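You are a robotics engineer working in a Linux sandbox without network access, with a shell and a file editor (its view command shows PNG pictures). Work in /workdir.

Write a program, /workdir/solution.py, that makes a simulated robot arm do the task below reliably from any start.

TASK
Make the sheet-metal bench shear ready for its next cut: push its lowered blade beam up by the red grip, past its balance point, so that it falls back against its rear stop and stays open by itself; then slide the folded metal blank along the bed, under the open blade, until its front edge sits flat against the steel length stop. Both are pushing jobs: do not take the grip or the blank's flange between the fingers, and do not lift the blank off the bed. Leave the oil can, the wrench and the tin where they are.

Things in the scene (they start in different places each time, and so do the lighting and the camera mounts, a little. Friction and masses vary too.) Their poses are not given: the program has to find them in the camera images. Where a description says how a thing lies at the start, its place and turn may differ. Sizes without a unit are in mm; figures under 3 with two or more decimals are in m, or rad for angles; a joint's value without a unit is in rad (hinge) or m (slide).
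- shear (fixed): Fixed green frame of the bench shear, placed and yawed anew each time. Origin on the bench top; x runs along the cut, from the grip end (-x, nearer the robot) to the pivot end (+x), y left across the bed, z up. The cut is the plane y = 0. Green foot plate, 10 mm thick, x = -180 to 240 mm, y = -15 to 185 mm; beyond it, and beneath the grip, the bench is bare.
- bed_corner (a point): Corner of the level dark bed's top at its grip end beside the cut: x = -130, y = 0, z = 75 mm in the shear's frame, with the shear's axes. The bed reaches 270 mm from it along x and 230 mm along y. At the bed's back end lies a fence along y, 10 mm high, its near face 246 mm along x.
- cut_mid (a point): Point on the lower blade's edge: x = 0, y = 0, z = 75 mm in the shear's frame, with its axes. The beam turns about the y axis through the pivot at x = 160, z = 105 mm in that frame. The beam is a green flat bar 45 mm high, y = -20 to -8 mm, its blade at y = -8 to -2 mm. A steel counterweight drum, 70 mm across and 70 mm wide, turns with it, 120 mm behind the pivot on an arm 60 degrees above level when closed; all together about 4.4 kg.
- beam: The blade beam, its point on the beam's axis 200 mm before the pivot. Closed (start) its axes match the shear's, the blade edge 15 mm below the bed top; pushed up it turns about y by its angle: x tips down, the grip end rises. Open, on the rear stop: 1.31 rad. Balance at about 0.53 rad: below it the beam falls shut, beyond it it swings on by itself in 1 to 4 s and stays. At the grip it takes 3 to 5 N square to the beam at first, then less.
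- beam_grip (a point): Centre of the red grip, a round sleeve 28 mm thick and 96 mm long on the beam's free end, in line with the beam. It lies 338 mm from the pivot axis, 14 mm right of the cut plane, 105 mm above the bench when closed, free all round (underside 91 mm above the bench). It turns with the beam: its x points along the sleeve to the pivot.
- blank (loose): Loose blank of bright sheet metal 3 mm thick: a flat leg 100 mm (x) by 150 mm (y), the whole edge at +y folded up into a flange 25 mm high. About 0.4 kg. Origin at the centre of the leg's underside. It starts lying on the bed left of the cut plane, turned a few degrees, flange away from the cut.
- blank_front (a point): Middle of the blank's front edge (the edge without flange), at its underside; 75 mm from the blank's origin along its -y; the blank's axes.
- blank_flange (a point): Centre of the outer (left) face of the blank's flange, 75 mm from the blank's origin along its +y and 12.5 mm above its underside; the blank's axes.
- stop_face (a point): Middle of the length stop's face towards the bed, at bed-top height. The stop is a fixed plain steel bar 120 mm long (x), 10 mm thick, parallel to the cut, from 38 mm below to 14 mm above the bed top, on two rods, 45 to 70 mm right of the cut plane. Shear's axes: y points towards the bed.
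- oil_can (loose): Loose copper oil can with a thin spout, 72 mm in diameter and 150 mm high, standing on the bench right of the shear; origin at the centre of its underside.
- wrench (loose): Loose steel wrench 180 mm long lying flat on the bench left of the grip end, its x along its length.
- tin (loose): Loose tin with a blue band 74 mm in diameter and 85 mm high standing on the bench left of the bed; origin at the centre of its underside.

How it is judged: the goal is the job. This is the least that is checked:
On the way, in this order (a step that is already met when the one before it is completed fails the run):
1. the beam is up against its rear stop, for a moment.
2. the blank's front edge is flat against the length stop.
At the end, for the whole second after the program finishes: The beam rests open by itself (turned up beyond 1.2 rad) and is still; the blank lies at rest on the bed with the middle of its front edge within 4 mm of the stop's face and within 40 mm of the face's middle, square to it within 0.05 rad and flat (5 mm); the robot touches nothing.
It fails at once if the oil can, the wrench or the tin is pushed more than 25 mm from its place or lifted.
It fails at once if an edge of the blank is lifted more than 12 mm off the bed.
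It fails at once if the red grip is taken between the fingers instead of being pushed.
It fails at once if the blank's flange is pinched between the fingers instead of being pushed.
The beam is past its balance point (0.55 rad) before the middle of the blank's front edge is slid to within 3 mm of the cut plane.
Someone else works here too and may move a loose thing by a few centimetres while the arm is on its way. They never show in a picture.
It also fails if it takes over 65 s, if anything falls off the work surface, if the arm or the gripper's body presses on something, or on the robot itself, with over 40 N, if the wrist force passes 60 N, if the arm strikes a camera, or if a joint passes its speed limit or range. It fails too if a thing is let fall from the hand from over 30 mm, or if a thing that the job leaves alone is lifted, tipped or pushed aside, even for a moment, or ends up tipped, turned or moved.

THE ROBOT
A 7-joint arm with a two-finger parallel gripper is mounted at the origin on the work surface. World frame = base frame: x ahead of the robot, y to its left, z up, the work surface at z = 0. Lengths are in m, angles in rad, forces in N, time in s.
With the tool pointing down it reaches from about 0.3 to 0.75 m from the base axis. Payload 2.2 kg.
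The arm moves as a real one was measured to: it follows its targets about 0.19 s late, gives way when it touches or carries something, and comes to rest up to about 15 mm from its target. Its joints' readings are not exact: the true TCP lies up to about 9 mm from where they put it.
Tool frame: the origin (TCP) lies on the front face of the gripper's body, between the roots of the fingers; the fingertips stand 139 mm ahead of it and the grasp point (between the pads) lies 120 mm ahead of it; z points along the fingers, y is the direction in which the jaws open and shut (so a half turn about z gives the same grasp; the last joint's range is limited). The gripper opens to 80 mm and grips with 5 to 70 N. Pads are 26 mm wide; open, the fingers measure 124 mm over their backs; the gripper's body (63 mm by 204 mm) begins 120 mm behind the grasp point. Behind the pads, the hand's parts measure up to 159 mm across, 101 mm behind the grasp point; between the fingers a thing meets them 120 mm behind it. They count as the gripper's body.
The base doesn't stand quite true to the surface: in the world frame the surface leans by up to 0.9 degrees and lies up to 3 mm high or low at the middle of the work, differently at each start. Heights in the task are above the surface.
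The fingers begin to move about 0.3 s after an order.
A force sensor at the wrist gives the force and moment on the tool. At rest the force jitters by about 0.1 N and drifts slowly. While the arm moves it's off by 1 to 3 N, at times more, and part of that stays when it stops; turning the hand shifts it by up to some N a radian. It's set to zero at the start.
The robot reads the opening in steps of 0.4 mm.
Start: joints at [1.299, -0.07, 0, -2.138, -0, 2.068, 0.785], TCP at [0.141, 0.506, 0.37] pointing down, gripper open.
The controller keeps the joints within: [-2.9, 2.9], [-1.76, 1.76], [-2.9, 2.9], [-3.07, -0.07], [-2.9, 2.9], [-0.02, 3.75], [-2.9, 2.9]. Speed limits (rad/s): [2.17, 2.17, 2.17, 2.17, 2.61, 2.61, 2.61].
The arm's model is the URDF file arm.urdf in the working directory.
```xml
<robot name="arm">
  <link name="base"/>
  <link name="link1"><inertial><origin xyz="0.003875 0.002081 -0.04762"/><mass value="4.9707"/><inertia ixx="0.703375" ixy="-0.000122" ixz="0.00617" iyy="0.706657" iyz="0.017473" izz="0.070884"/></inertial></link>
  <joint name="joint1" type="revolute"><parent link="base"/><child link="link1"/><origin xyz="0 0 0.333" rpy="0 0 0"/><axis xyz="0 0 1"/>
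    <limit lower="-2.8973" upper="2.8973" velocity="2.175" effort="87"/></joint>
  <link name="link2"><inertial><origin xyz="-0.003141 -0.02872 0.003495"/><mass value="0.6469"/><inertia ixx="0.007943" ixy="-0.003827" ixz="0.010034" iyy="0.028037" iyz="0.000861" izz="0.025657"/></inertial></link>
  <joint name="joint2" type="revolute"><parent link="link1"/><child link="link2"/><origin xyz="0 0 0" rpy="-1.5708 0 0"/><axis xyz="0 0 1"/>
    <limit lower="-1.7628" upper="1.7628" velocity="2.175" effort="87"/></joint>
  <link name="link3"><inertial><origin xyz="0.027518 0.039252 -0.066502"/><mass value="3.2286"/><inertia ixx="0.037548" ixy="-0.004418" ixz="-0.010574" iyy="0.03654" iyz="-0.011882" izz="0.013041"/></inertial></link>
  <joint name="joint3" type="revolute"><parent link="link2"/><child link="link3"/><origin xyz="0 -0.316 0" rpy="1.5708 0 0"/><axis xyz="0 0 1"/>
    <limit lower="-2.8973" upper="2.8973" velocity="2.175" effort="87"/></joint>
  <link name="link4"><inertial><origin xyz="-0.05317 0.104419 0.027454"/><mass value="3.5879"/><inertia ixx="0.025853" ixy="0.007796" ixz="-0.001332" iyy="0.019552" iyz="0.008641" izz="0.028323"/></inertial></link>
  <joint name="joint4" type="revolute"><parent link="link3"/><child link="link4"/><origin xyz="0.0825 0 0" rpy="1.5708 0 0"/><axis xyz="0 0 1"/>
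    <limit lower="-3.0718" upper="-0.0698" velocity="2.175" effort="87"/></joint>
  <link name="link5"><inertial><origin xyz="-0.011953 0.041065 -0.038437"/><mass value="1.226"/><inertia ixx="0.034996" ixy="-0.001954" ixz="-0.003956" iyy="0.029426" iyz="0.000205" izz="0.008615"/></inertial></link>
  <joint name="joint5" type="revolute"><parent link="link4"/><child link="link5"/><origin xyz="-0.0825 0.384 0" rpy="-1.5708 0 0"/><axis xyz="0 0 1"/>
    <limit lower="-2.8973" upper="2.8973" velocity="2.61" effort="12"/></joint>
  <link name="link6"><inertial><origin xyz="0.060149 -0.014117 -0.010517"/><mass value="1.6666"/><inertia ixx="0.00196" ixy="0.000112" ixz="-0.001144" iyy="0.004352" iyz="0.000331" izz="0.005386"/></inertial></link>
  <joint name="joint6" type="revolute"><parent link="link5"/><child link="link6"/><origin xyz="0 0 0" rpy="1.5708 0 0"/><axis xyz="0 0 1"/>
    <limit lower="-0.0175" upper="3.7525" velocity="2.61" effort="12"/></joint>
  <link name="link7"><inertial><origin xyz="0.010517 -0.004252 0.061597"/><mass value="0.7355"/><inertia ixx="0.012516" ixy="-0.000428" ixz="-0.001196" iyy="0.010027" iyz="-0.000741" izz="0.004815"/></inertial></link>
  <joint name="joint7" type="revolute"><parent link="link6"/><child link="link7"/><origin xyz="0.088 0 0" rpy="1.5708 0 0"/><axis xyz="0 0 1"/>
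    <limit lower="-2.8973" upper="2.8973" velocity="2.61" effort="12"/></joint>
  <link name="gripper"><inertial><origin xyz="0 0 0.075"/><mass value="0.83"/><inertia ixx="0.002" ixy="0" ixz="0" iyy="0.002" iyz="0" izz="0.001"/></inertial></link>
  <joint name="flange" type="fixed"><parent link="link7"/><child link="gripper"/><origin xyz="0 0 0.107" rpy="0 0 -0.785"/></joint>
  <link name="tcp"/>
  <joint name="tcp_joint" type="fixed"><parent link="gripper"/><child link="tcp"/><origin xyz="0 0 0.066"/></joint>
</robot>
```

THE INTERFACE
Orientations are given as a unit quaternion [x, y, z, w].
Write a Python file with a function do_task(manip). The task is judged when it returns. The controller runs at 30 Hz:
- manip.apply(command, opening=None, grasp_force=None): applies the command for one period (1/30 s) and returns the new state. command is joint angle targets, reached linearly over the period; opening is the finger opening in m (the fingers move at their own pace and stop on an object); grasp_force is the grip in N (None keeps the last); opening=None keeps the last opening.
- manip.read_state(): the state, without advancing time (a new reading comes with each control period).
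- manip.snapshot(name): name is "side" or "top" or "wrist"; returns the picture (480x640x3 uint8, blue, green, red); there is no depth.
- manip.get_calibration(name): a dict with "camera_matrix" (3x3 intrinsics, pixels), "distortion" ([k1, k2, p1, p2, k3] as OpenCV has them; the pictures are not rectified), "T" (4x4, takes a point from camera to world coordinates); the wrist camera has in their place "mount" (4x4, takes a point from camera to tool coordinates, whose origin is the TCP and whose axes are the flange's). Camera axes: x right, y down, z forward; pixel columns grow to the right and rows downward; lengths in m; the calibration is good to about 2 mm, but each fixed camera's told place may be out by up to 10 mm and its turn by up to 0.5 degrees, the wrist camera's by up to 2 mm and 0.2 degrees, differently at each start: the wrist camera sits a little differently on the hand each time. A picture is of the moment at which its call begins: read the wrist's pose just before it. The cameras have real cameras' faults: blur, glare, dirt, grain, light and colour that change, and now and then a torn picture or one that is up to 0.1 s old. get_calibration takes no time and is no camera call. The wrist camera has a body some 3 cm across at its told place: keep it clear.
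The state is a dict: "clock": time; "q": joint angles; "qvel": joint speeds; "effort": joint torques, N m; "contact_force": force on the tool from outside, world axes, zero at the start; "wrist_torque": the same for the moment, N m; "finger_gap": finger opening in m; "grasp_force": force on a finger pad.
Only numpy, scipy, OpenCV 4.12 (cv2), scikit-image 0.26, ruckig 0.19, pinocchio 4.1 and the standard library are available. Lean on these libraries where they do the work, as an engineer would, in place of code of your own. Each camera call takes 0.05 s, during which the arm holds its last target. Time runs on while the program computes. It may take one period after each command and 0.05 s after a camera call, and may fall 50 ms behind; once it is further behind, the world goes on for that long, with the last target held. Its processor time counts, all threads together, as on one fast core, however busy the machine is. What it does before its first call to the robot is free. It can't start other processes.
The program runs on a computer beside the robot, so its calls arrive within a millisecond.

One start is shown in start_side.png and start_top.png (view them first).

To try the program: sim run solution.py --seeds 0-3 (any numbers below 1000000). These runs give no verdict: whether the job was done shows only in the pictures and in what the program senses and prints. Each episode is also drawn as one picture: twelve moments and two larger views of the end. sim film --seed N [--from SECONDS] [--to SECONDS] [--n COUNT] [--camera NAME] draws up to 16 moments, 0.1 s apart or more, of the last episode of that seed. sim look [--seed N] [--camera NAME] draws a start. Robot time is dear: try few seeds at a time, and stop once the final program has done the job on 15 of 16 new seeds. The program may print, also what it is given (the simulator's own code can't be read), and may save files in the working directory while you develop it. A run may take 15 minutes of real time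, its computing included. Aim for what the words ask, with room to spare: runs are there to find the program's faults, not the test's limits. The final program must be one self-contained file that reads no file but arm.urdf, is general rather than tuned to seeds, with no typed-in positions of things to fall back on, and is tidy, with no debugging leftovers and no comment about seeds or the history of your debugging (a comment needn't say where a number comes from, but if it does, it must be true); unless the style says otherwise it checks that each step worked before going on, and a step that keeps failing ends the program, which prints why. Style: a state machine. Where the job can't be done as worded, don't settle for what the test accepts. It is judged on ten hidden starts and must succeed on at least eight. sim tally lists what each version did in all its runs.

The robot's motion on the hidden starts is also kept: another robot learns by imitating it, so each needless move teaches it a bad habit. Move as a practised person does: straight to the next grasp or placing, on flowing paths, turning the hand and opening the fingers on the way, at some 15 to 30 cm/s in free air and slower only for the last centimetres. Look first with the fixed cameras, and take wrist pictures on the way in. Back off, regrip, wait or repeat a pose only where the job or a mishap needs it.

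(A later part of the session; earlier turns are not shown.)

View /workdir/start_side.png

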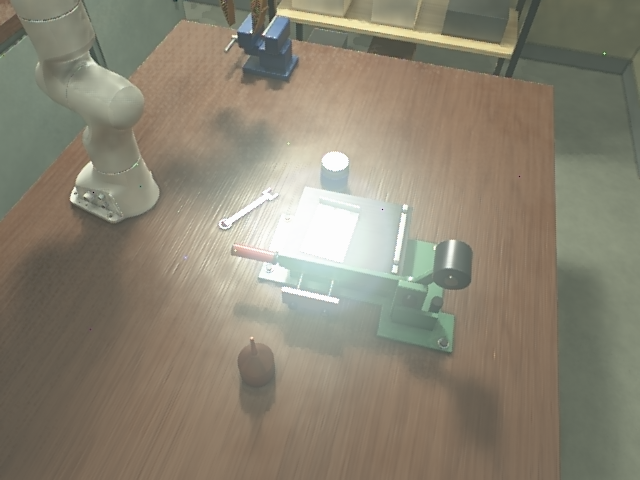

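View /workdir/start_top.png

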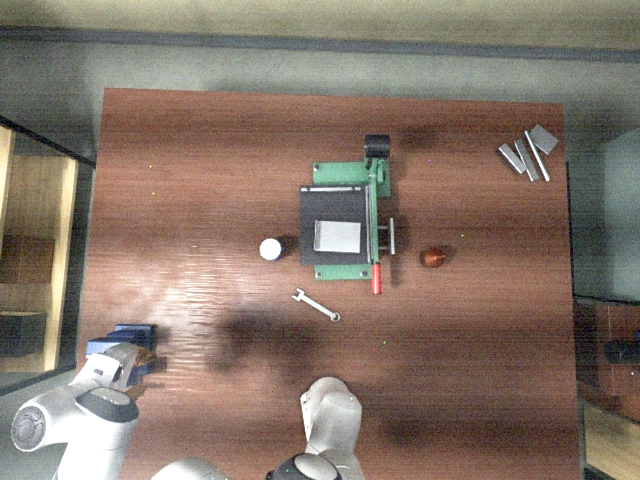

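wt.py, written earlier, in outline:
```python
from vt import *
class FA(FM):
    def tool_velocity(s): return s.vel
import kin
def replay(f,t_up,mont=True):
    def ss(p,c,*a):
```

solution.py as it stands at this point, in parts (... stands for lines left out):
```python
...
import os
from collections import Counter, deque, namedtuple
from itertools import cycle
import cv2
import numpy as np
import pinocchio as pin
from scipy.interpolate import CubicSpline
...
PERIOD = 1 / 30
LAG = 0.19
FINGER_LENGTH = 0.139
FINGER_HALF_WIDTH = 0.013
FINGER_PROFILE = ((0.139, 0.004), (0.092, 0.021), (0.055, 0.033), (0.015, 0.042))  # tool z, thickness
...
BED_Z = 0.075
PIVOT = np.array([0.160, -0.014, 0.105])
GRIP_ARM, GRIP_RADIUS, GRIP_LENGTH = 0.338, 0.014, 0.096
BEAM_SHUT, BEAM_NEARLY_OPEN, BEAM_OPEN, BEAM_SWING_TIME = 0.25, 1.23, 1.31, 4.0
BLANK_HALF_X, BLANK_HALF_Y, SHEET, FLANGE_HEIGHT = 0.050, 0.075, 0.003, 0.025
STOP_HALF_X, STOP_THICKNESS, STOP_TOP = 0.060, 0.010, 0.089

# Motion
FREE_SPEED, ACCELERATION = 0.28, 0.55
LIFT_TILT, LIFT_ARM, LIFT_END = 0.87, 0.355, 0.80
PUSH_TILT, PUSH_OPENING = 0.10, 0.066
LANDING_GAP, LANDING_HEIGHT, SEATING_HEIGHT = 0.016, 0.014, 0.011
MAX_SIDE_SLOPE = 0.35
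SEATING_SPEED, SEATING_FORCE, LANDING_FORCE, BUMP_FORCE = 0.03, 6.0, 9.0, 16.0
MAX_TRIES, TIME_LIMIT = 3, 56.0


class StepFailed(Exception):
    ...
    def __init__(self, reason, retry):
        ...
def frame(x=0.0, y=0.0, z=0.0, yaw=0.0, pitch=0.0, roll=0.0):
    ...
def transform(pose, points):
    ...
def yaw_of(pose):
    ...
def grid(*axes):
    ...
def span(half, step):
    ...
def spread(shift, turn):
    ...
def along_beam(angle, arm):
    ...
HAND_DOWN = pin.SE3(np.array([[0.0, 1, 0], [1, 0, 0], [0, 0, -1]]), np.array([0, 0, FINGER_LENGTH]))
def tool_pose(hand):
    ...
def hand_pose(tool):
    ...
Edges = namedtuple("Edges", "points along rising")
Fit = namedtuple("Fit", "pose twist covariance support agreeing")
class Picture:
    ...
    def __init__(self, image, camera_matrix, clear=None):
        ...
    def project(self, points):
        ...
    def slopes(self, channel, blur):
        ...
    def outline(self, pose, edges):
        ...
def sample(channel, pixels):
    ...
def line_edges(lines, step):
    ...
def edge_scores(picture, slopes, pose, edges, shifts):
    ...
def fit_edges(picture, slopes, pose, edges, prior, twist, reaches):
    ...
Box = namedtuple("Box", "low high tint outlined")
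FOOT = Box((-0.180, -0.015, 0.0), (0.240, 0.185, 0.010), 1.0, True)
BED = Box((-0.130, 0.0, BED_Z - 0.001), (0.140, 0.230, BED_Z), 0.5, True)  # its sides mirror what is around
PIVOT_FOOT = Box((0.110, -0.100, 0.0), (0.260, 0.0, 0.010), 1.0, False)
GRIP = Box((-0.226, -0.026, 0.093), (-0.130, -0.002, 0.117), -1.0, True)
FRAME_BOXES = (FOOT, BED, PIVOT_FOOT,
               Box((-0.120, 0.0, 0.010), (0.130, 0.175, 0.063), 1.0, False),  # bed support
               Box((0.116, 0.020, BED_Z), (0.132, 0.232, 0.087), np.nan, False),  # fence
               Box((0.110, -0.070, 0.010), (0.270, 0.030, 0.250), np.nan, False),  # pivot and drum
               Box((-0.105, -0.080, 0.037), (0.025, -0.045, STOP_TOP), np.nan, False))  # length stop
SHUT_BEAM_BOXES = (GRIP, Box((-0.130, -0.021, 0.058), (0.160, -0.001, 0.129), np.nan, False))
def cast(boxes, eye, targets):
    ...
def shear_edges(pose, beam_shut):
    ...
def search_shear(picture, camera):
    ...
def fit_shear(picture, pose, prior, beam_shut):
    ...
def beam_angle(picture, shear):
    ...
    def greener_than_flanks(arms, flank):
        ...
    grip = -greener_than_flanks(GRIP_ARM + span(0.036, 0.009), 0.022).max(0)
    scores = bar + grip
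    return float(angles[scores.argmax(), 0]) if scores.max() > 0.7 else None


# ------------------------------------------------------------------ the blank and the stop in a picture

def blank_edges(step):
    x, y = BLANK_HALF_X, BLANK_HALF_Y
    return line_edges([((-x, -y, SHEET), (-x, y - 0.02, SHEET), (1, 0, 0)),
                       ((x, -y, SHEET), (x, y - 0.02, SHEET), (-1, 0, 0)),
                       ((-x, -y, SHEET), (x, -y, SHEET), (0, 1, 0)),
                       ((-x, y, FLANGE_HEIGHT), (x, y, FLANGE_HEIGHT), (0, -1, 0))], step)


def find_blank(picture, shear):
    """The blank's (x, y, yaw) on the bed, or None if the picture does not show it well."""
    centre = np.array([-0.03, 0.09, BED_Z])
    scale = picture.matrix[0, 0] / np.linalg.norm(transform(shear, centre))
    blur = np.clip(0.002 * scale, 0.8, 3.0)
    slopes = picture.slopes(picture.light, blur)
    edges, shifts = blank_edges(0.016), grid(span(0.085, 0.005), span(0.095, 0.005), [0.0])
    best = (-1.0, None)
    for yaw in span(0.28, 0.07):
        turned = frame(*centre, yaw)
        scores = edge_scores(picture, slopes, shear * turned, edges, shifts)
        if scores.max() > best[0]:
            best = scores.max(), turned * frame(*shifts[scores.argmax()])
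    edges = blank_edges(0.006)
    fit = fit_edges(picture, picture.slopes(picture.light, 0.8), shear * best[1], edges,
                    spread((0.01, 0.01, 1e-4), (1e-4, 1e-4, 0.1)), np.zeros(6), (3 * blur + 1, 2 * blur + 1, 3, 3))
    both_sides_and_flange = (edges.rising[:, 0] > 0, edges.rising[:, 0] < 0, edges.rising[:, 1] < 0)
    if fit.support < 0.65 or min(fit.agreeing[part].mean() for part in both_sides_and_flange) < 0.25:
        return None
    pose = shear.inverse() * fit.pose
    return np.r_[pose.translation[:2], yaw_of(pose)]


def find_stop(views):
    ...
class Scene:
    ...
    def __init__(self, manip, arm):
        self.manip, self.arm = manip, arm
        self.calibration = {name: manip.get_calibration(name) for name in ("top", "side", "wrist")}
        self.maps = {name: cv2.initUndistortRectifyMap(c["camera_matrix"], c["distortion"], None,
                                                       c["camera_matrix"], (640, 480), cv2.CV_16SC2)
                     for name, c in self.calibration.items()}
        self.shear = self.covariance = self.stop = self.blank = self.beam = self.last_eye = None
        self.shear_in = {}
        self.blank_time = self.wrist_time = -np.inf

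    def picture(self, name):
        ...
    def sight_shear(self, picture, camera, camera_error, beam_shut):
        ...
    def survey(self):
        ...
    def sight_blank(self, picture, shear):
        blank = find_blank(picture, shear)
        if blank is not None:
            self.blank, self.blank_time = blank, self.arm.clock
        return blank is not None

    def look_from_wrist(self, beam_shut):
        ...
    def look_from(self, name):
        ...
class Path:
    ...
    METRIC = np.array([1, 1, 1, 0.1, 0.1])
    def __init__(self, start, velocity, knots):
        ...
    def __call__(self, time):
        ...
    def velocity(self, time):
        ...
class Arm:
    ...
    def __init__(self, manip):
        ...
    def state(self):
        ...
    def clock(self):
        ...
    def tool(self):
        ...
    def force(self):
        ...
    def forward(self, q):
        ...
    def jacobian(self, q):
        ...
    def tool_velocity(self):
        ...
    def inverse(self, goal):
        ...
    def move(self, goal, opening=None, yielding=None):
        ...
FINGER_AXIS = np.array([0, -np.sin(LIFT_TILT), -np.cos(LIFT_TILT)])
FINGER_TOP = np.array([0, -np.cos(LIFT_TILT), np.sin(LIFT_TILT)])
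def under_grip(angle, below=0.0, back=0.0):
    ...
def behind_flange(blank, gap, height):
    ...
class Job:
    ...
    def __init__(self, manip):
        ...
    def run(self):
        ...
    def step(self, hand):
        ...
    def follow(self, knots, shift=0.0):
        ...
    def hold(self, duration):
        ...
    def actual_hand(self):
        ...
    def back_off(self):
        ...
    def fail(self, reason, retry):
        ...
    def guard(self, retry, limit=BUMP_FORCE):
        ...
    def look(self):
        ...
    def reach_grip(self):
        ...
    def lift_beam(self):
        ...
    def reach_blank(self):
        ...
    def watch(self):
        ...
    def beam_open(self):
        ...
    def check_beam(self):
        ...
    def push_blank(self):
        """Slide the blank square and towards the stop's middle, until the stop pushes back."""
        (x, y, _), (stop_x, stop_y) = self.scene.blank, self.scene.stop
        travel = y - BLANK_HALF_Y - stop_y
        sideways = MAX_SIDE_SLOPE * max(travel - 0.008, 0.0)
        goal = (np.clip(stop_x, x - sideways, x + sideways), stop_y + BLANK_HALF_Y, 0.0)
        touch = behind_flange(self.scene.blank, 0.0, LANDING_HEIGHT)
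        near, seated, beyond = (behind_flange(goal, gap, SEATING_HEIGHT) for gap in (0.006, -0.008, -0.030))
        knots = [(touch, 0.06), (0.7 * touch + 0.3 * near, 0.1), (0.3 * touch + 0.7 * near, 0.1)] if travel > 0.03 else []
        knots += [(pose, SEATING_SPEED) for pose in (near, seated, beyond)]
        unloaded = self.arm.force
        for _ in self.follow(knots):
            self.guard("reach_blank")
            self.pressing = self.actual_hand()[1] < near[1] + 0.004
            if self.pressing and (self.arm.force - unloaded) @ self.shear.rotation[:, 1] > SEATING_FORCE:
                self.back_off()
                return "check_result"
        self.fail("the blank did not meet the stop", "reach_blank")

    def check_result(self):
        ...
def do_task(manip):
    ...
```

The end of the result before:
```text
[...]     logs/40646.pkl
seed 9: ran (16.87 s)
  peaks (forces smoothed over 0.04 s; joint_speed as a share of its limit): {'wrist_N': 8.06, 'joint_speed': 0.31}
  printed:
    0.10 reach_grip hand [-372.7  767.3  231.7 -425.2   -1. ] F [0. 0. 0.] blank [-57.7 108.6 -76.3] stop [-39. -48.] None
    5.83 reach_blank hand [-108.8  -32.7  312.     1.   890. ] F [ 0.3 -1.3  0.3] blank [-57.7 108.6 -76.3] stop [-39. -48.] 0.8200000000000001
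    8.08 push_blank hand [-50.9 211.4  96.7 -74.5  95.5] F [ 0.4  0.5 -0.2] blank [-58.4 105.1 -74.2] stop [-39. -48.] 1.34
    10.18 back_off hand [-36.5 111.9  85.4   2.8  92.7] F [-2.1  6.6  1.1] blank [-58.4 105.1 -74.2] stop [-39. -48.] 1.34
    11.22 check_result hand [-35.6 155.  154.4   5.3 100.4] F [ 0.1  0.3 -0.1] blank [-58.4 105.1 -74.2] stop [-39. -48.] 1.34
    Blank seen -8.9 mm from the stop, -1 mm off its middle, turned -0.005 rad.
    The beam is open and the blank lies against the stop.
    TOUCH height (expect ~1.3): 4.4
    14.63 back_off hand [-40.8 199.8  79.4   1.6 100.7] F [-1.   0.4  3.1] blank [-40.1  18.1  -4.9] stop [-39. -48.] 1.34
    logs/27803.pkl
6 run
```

```bash
cd /workdir; cat > fin.py <<'E'
import pickle,sys,numpy as np,cv2
out=[]
for f in sys.argv[1:]:
    L=pickle.load(open('logs/%s.pkl'%f,'rb'));im=[im for n,s,im in L['pics'] if n=='wrist'][-1]
    out.append(cv2.resize(im[250:480,220:430],None,fx=3,fy=3,interpolation=cv2.INTER_CUBIC))
while len(out)%3: out.append(out[0]*0)
cv2.imwrite('z.png',np.vstack([np.hstack(out[i*3:i*3+3]) for i in range(len(out)//3)]))
E
python fin.py 13089 12586 50914 87367 40646 27803
```

View /workdir/z.png

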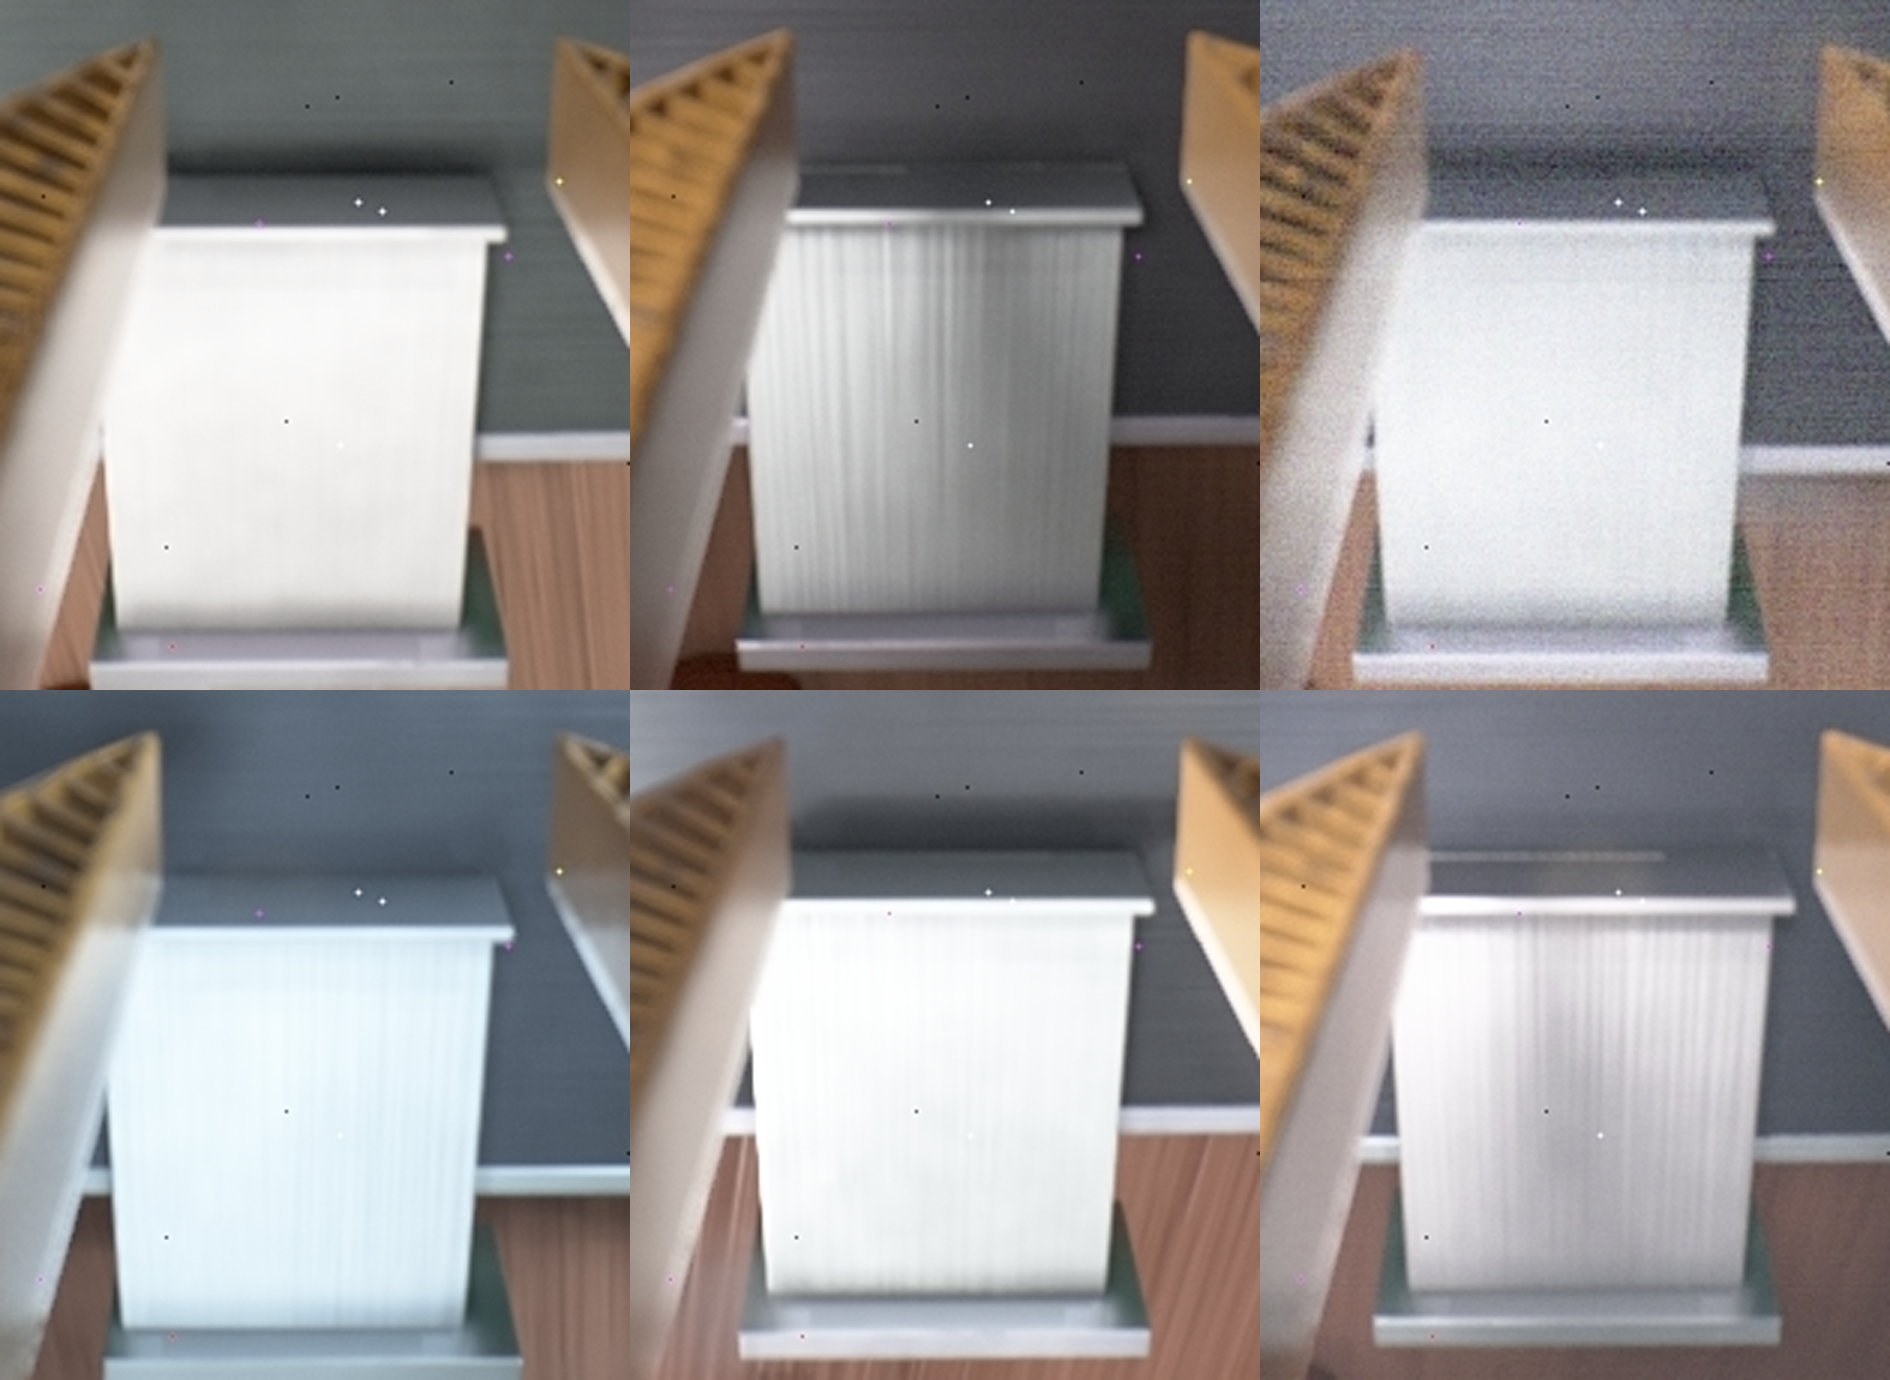

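```bash
cd /workdir; python - <<'E'
s=open('solution.py').read()
def rep(a,b):
    global s
    assert s.count(a)==1,a
    s=s.replace(a,b)
a=s.index('def blank_edges');b=s.index('def find_blank')
s=s[:a]+'''def blank_edges(step, with_front=True):
    x, y = BLANK_HALF_X, BLANK_HALF_Y
    lines = [((-x, -y, SHEET), (-x, y - 0.02, SHEET), (1, 0, 0)),
             ((x, -y, SHEET), (x, y - 0.02, SHEET), (-1, 0, 0)),
             ((-x, y, FLANGE_HEIGHT), (x, y, FLANGE_HEIGHT), (0, -1, 0))]
    if with_front:
        lines.append(((-x, -y, SHEET), (x, -y, SHEET), (0, 1, 0)))
    return line_edges(lines, step)


'''+s[b:]
rep('''    edges, shifts = blank_edges(0.016), grid(span(0.085, 0.005), span(0.095, 0.005), [0.0])
    best = (-1.0, None)
''','''    edges, shifts = blank_edges(0.016, with_front), grid(span(0.085, 0.005), span(0.095, 0.005), [0.0])
    best = (-1.0, None)
''')
rep("edges = blank_edges(0.006)","edges = blank_edges(0.006, with_front)")
rep('''def find_blank(picture, shear):
''','''def find_blank(picture, shear, with_front):
''')
rep("blank = find_blank(picture, shear)","blank = find_blank(picture, shear, with_front=not self.blank_pushed)")
rep("        self.shear_in = {}\n","        self.shear_in = {}\n        self.blank_pushed = False  # near the stop, the front edge is lost in its own mirror image\n")
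rep("        unloaded = self.arm.force\n","        unloaded, self.scene.blank_pushed = self.arm.force, True\n")
rep("0.016, 0.014, 0.011","0.016, 0.015, 0.012")
open('solution.py','w').write(s)
E
cat > ft.py <<'E'
from wt import *
out=[]
for f in sorted(glob.glob('logs/*')):
    L=pickle.load(open(f,'rb'));m=FA(L['cal']);sc=S.Scene(m,m);m.im={n:im for n,s,im in L['pics'][:2]};sc.survey();r=[]
    pu=[d[0] for d in L['dbg'] if len(d)==5 and d[1][1]<.13 and d[1][2]<.1 and d[1][4]<.2]
    if not pu: continue
    for n,s,im in L['pics'][2:]:
        m.im[n]=im;m.state=s;m.clock=s['clock'];m.tool=pin.SE3(fk(s['q']));m.vel=pin.computeFrameJacobian(kin.M,kin.Dd,s['q'],kin.F,pin.LOCAL)@s['qvel']
        sc.blank_pushed=m.clock>pu[0]
        if n=='wrist': list(sc.look_from_wrist(m.clock<4))
        else: sc.wrist_time=-9;sc.look_from(n)
        if sc.blank_pushed: r.append((n,np.round((sc.blank-[sc.stop[0],sc.stop[1]+.075,0])*1000,1).tolist() if sc.blank_time==m.clock else None))
    print(f,r)
    a=L['pics'][0][2];b=[im for n,s,im in L['pics'] if n=='top'][-1]
    out.append(cv2.addWeighted(a,.5,b,.5,0)[70:330,170:500])
while len(out)%5: out.append(out[0]*0)
cv2.imwrite('z.png',np.vstack([np.hstack(out[i*5:i*5+5]) for i in range(len(out)//5)]))
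E
python ft.py;  cat solution.py dbg.py logger.py > dev.py; sim run dev.py --seeds 20-27 | grep -v -e lift_beam -e check_beam -e drawn -e check_result -e printed
```

View /workdir/z.png

```text
logs/11844.pkl [('wrist', [-3.3, 2.2, -5.9]), ('side', [-5.2, 1.6, 3.2])]
logs/12586.pkl [('side', None), ('wrist', [-5.7, 0.3, -3.5]), ('top', [-5.7, 0.9, -2.6])]
logs/13089.pkl [('side', [-4.0, 1.5, 7.2]), ('wrist', [-5.2, 1.5, -7.4]), ('top', [-5.5, 1.1, -6.0])]
logs/15678.pkl [('wrist', [-3.8, 2.6, -2.1]), ('side', [-1.8, 2.2, 8.4])]
logs/22986.pkl [('wrist', [-4.4, 3.4, -5.1]), ('side', [-1.8, 1.5, 3.4])]
logs/27803.pkl [('side', [-0.2, -17.4, 0.3]), ('wrist', [-1.0, 0.8, -6.2]), ('top', [-0.9, 3.9, -13.2])]
logs/40646.pkl [('side', [-2.8, 2.2, 2.0]), ('wrist', [-3.0, 1.3, -8.2]), ('top', [-3.0, 0.8, -1.7])]
logs/50914.pkl [('side', [-1.5, 2.2, -6.3]), ('wrist', [-1.2, 1.7, -7.2]), ('top', [-0.3, 1.3, 2.9])]
logs/87367.pkl [('side', [-5.3, 4.5, 1.2]), ('wrist', [-4.8, 2.8, -5.3]), ('top', [-5.5, 0.3, -1.9])]
seed 20: ran (12.92 s, 0.05 s of it while the program computed)
  peaks (forces smoothed over 0.04 s; joint_speed as a share of its limit): {'wrist_N': 8.66, 'joint_speed': 0.29}
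    0.10 reach_grip hand [-522.3  603.6  231.8 -314.7    0.2] F [0. 0. 0.] blank [-39.1 106.2 -40.7] stop [-41. -69.] None
    5.58 reach_blank hand [-109.2  -35.5  310.7   -2.5  880.8] F [-1.5 -0.3  0.2] blank [-39.5 107.9 -38.6] stop [-41. -69.] 0.86
    7.83 push_blank hand [-35.4 217.1  97.6 -23.7  77.9] F [-0.4  0.8  0.1] blank [-39.6 107.6 -39.8] stop [-41. -69.] 1.3
    10.30 back_off hand [-42.1  91.9  87.3   4.1  98.1] F [-1.9  7.1  0.3] blank [-39.6 107.6 -39.8] stop [-41. -69.] 1.3
    Blank seen 1.3 mm from the stop, -3 mm off its middle, turned -0.006 rad.
    The beam is open and the blank lies against the stop.
    logs/23589.pkl
seed 21: ran (12.35 s, 0.05 s of it while the program computed)
  peaks (forces smoothed over 0.04 s; joint_speed as a share of its limit): {'wrist_N': 7.37, 'joint_speed': 0.44}
    0.15 reach_grip hand [-617.3  378.6  229.1 -104.2    0.5] F [0. 0. 0.] blank [-30.2 109.1  35. ] stop [-38. -47.] None
    5.28 reach_blank hand [-105.7  -36.7  307.1   -0.9  871.1] F [-0.1 -0.8 -0.5] blank [-30.9 109.9  41.9] stop [-38. -47.] 0.84
    7.53 push_blank hand [-34.7 219.8  98.2  27.6  87.5] F [ 0.4 -0.3  0.2] blank [-31.9 112.3  25.9] stop [-38. -47.] 1.34
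    9.73 back_off hand [-41.2 114.5  88.1   1.6  85.1] F [-0.1  6.4  0.8] blank [-31.9 112.3  25.9] stop [-38. -47.] 1.34
    Blank seen 1.9 mm from the stop, -5 mm off its middle, turned -0.000 rad.
    The beam is open and the blank lies against the stop.
    logs/50571.pkl
seed 22: ran (14.52 s)
  peaks (forces smoothed over 0.04 s; joint_speed as a share of its limit): {'wrist_N': 7.69, 'joint_speed': 0.28}
    0.10 reach_grip hand [-450.   576.1  230.1 -361.2    2.9] F [0. 0. 0.] blank [-57.2 109.5 -73.1] stop [-38. -47.] None
    5.30 reach_blank hand [-108.3  -34.2  309.4    0.2  878.8] F [-0.4 -0.3  0.2] blank [-57.2 109.5 -73.1] stop [-38. -47.] 0.8200000000000001
    7.55 back_off hand [-52.1 216.6  97.1 -72.4  88.7] F [-0.7  0.  -0.1] blank [-57.5 122.9 -75.3] stop [-38. -47.] 1.3
    reach_blank failed: the blank was moved at the last moment; going back to reach_blank.
    8.48 reach_blank hand [-46.4 262.6 152.6 -61.   98.6] F [-0.1  0.3  0.3] blank [-57.5 122.9 -75.3] stop [-38. -47.] 1.3
    9.80 push_blank hand [-52.8 214.4 100.2 -80.1 105.4] F [-0.3 -0.6  0.1] blank [-57.6 109.8 -76.8] stop [-38. -47.] 1.3
    11.90 back_off hand [-38.4 115.9  86.8   1.8  92.7] F [-1.   5.5 -0.4] blank [-57.6 109.8 -76.8] stop [-38. -47.] 1.3
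    Blank seen 1.4 mm from the stop, -5 mm off its middle, turned -0.003 rad.
    The beam is open and the blank lies against the stop.
    logs/11554.pkl
seed 23: ran (14.8 s)
  peaks (forces smoothed over 0.04 s; joint_speed as a share of its limit): {'wrist_N': 7.56, 'joint_speed': 0.35}
    0.10 reach_grip hand [-621.4  518.1  231.9 -120.5    3.4] F [0. 0. 0.] blank [-37.4 107.5 -27.2] stop [-38. -49.] None
    5.53 reach_blank hand [-105.4  -38.3  309.1   -1.7  880.4] F [ 0.1 -1.3 -0.7] blank [-38.2 108.   -7. ] stop [-38. -49.] 0.88
    7.78 back_off hand [-36.6 217.   97.5 -25.1  88.3] F [ 0.6  0.5 -0.1] blank [-38.6 122.5 -37.6] stop [-38. -49.] 1.3
    reach_blank failed: the blank was moved at the last moment; going back to reach_blank.
    8.75 reach_blank hand [-32.6 263.  156.7 -31.8  97.4] F [0.1 0.2 0.2] blank [-38.6 122.5 -37.6] stop [-38. -49.] 1.3
    10.08 push_blank hand [-38.1 213.8 101.6 -30.4 111. ] F [-0.4  0.3 -0.4] blank [-37.5 107.3 -30.9] stop [-38. -49.] 1.3
    12.18 back_off hand [-40.9 114.   87.1   1.7  90.4] F [-0.4  6.5 -0.4] blank [-37.5 107.3 -30.9] stop [-38. -49.] 1.3
    Blank seen 0.7 mm from the stop, -4 mm off its middle, turned -0.007 rad.
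    The beam is open and the blank lies against the stop.
    logs/17833.pkl
seed 24: ran (12.92 s)
  peaks (forces smoothed over 0.04 s; joint_speed as a share of its limit): {'wrist_N': 7.5, 'joint_speed': 0.35}
    0.10 reach_grip hand [-548.7  544.1  229.8 -308.9    7. ] F [0. 0. 0.] blank [-36.2 116.1 -29.1] stop [-40. -57.] None
    5.40 reach_blank hand [-109.   -37.1  310.7   -3.5  881.1] F [0.3 0.5 1. ] blank [-36.2 116.1 -29.1] stop [-40. -57.] 0.86
    7.73 push_blank hand [-35.7 223.1  94.8 -17.5  85.7] F [-0.4 -0.   0.2] blank [-39.4 116.9 -18. ] stop [-40. -57.] 1.32
    10.27 back_off hand [-41.2 102.1  87.4   2.3  87.7] F [-1.6  6.1  1. ] blank [-39.4 116.9 -18. ] stop [-40. -57.] 1.32
    Blank seen 3.8 mm from the stop, -5 mm off its middle, turned -0.006 rad.
    The beam is open and the blank lies against the stop.
    logs/10828.pkl
seed 25: ran (15.15 s)
  peaks (forces smoothed over 0.04 s; joint_speed as a share of its limit): {'wrist_N': 8.38, 'joint_speed': 0.28}
    0.10 reach_grip hand [-562.6  605.7  228.9 -237.9   -0.1] F [0. 0. 0.] blank [-55.  101.6  60.3] stop [-39. -66.] None
    5.63 reach_blank hand [-109.   -35.2  310.5   -1.8  881.1] F [-0.7 -0.9  1. ] blank [-56.  102.7  68.9] stop [-39. -66.] 0.86
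    7.85 back_off hand [-64.6 211.8  97.4  80.1  84.4] F [-0.7  0.1 -0.2] blank [-57.5 116.6  57.8] stop [-39. -66.] 1.34
    reach_blank failed: the blank was moved at the last moment; going back to reach_blank.
    8.82 reach_blank hand [-59.1 257.  156.9  71.4 102.8] F [-0.5  0.3  1.2] blank [-57.5 116.6  57.8] stop [-39. -66.] 1.34
    10.13 push_blank hand [-66.  207.9 100.9  62.7 108.2] F [-0.4  0.7 -0.2] blank [-55.5 101.8  62. ] stop [-39. -66.] 1.34
    12.53 back_off hand [-36.1  95.7  86.4   1.4  90.4] F [-1.7  6.9  2.4] blank [-55.5 101.8  62. ] stop [-39. -66.] 1.34
    Blank seen 0.8 mm from the stop, -2 mm off its middle, turned -0.007 rad.
    The beam is open and the blank lies against the stop.
    logs/23002.pkl
seed 26: ran (12.1 s)
  peaks (forces smoothed over 0.04 s; joint_speed as a share of its limit): {'wrist_N': 7.71, 'joint_speed': 0.29}
    0.10 reach_grip hand [-375.9  609.4  231.1 -390.1    1.6] F [0. 0. 0.] blank [-43.  101.  -24.3] stop [-39. -57.] None
    5.30 reach_blank hand [-108.   -34.8  309.9   -0.2  880.7] F [ 0.6 -0.2  0.1] blank [-43.  101.  -24.3] stop [-39. -57.] 0.86
    7.52 push_blank hand [-42.  208.7  98.  -11.3  81.8] F [-0.3  0.2  0.4] blank [-44.  100.6 -23.2] stop [-39. -57.] 1.34
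    9.52 back_off hand [-40.4 105.   86.6   7.1  99.2] F [-1.6  6.2 -0.4] blank [-44.  100.6 -23.2] stop [-39. -57.] 1.34
    Blank seen 0.5 mm from the stop, -2 mm off its middle, turned -0.003 rad.
    The beam is open and the blank lies against the stop.
    logs/38239.pkl
seed 27: ran (12.43 s, 0.07 s of it while the program computed)
  peaks (forces smoothed over 0.04 s; joint_speed as a share of its limit): {'wrist_N': 7.51, 'joint_speed': 0.31}
    0.17 reach_grip hand [-535.2  473.6  230.7 -218.7    2.9] F [0. 0. 0.] blank [-49.2 117.1 -57.9] stop [-40. -52.] None
    5.27 reach_blank hand [-105.9  -38.3  308.9   -3.2  878.1] F [-0.4 -0.6  1.5] blank [-49.2 117.1 -57.9] stop [-40. -52.] 0.86
    7.52 push_blank hand [-46.8 227.7  98.9 -53.9  84.8] F [-0.4  0.3  0.7] blank [-51.9 118.7 -54.5] stop [-40. -52.] 1.32
    9.82 back_off hand [-41.1 109.9  87.8   3.7  95.1] F [-0.9  6.4  1. ] blank [-51.9 118.7 -54.5] stop [-40. -52.] 1.32
    Blank seen 2.3 mm from the stop, -5 mm off its middle, turned -0.007 rad.
    The beam is open and the blank lies against the stop.
    logs/2833.pkl
8 run
```

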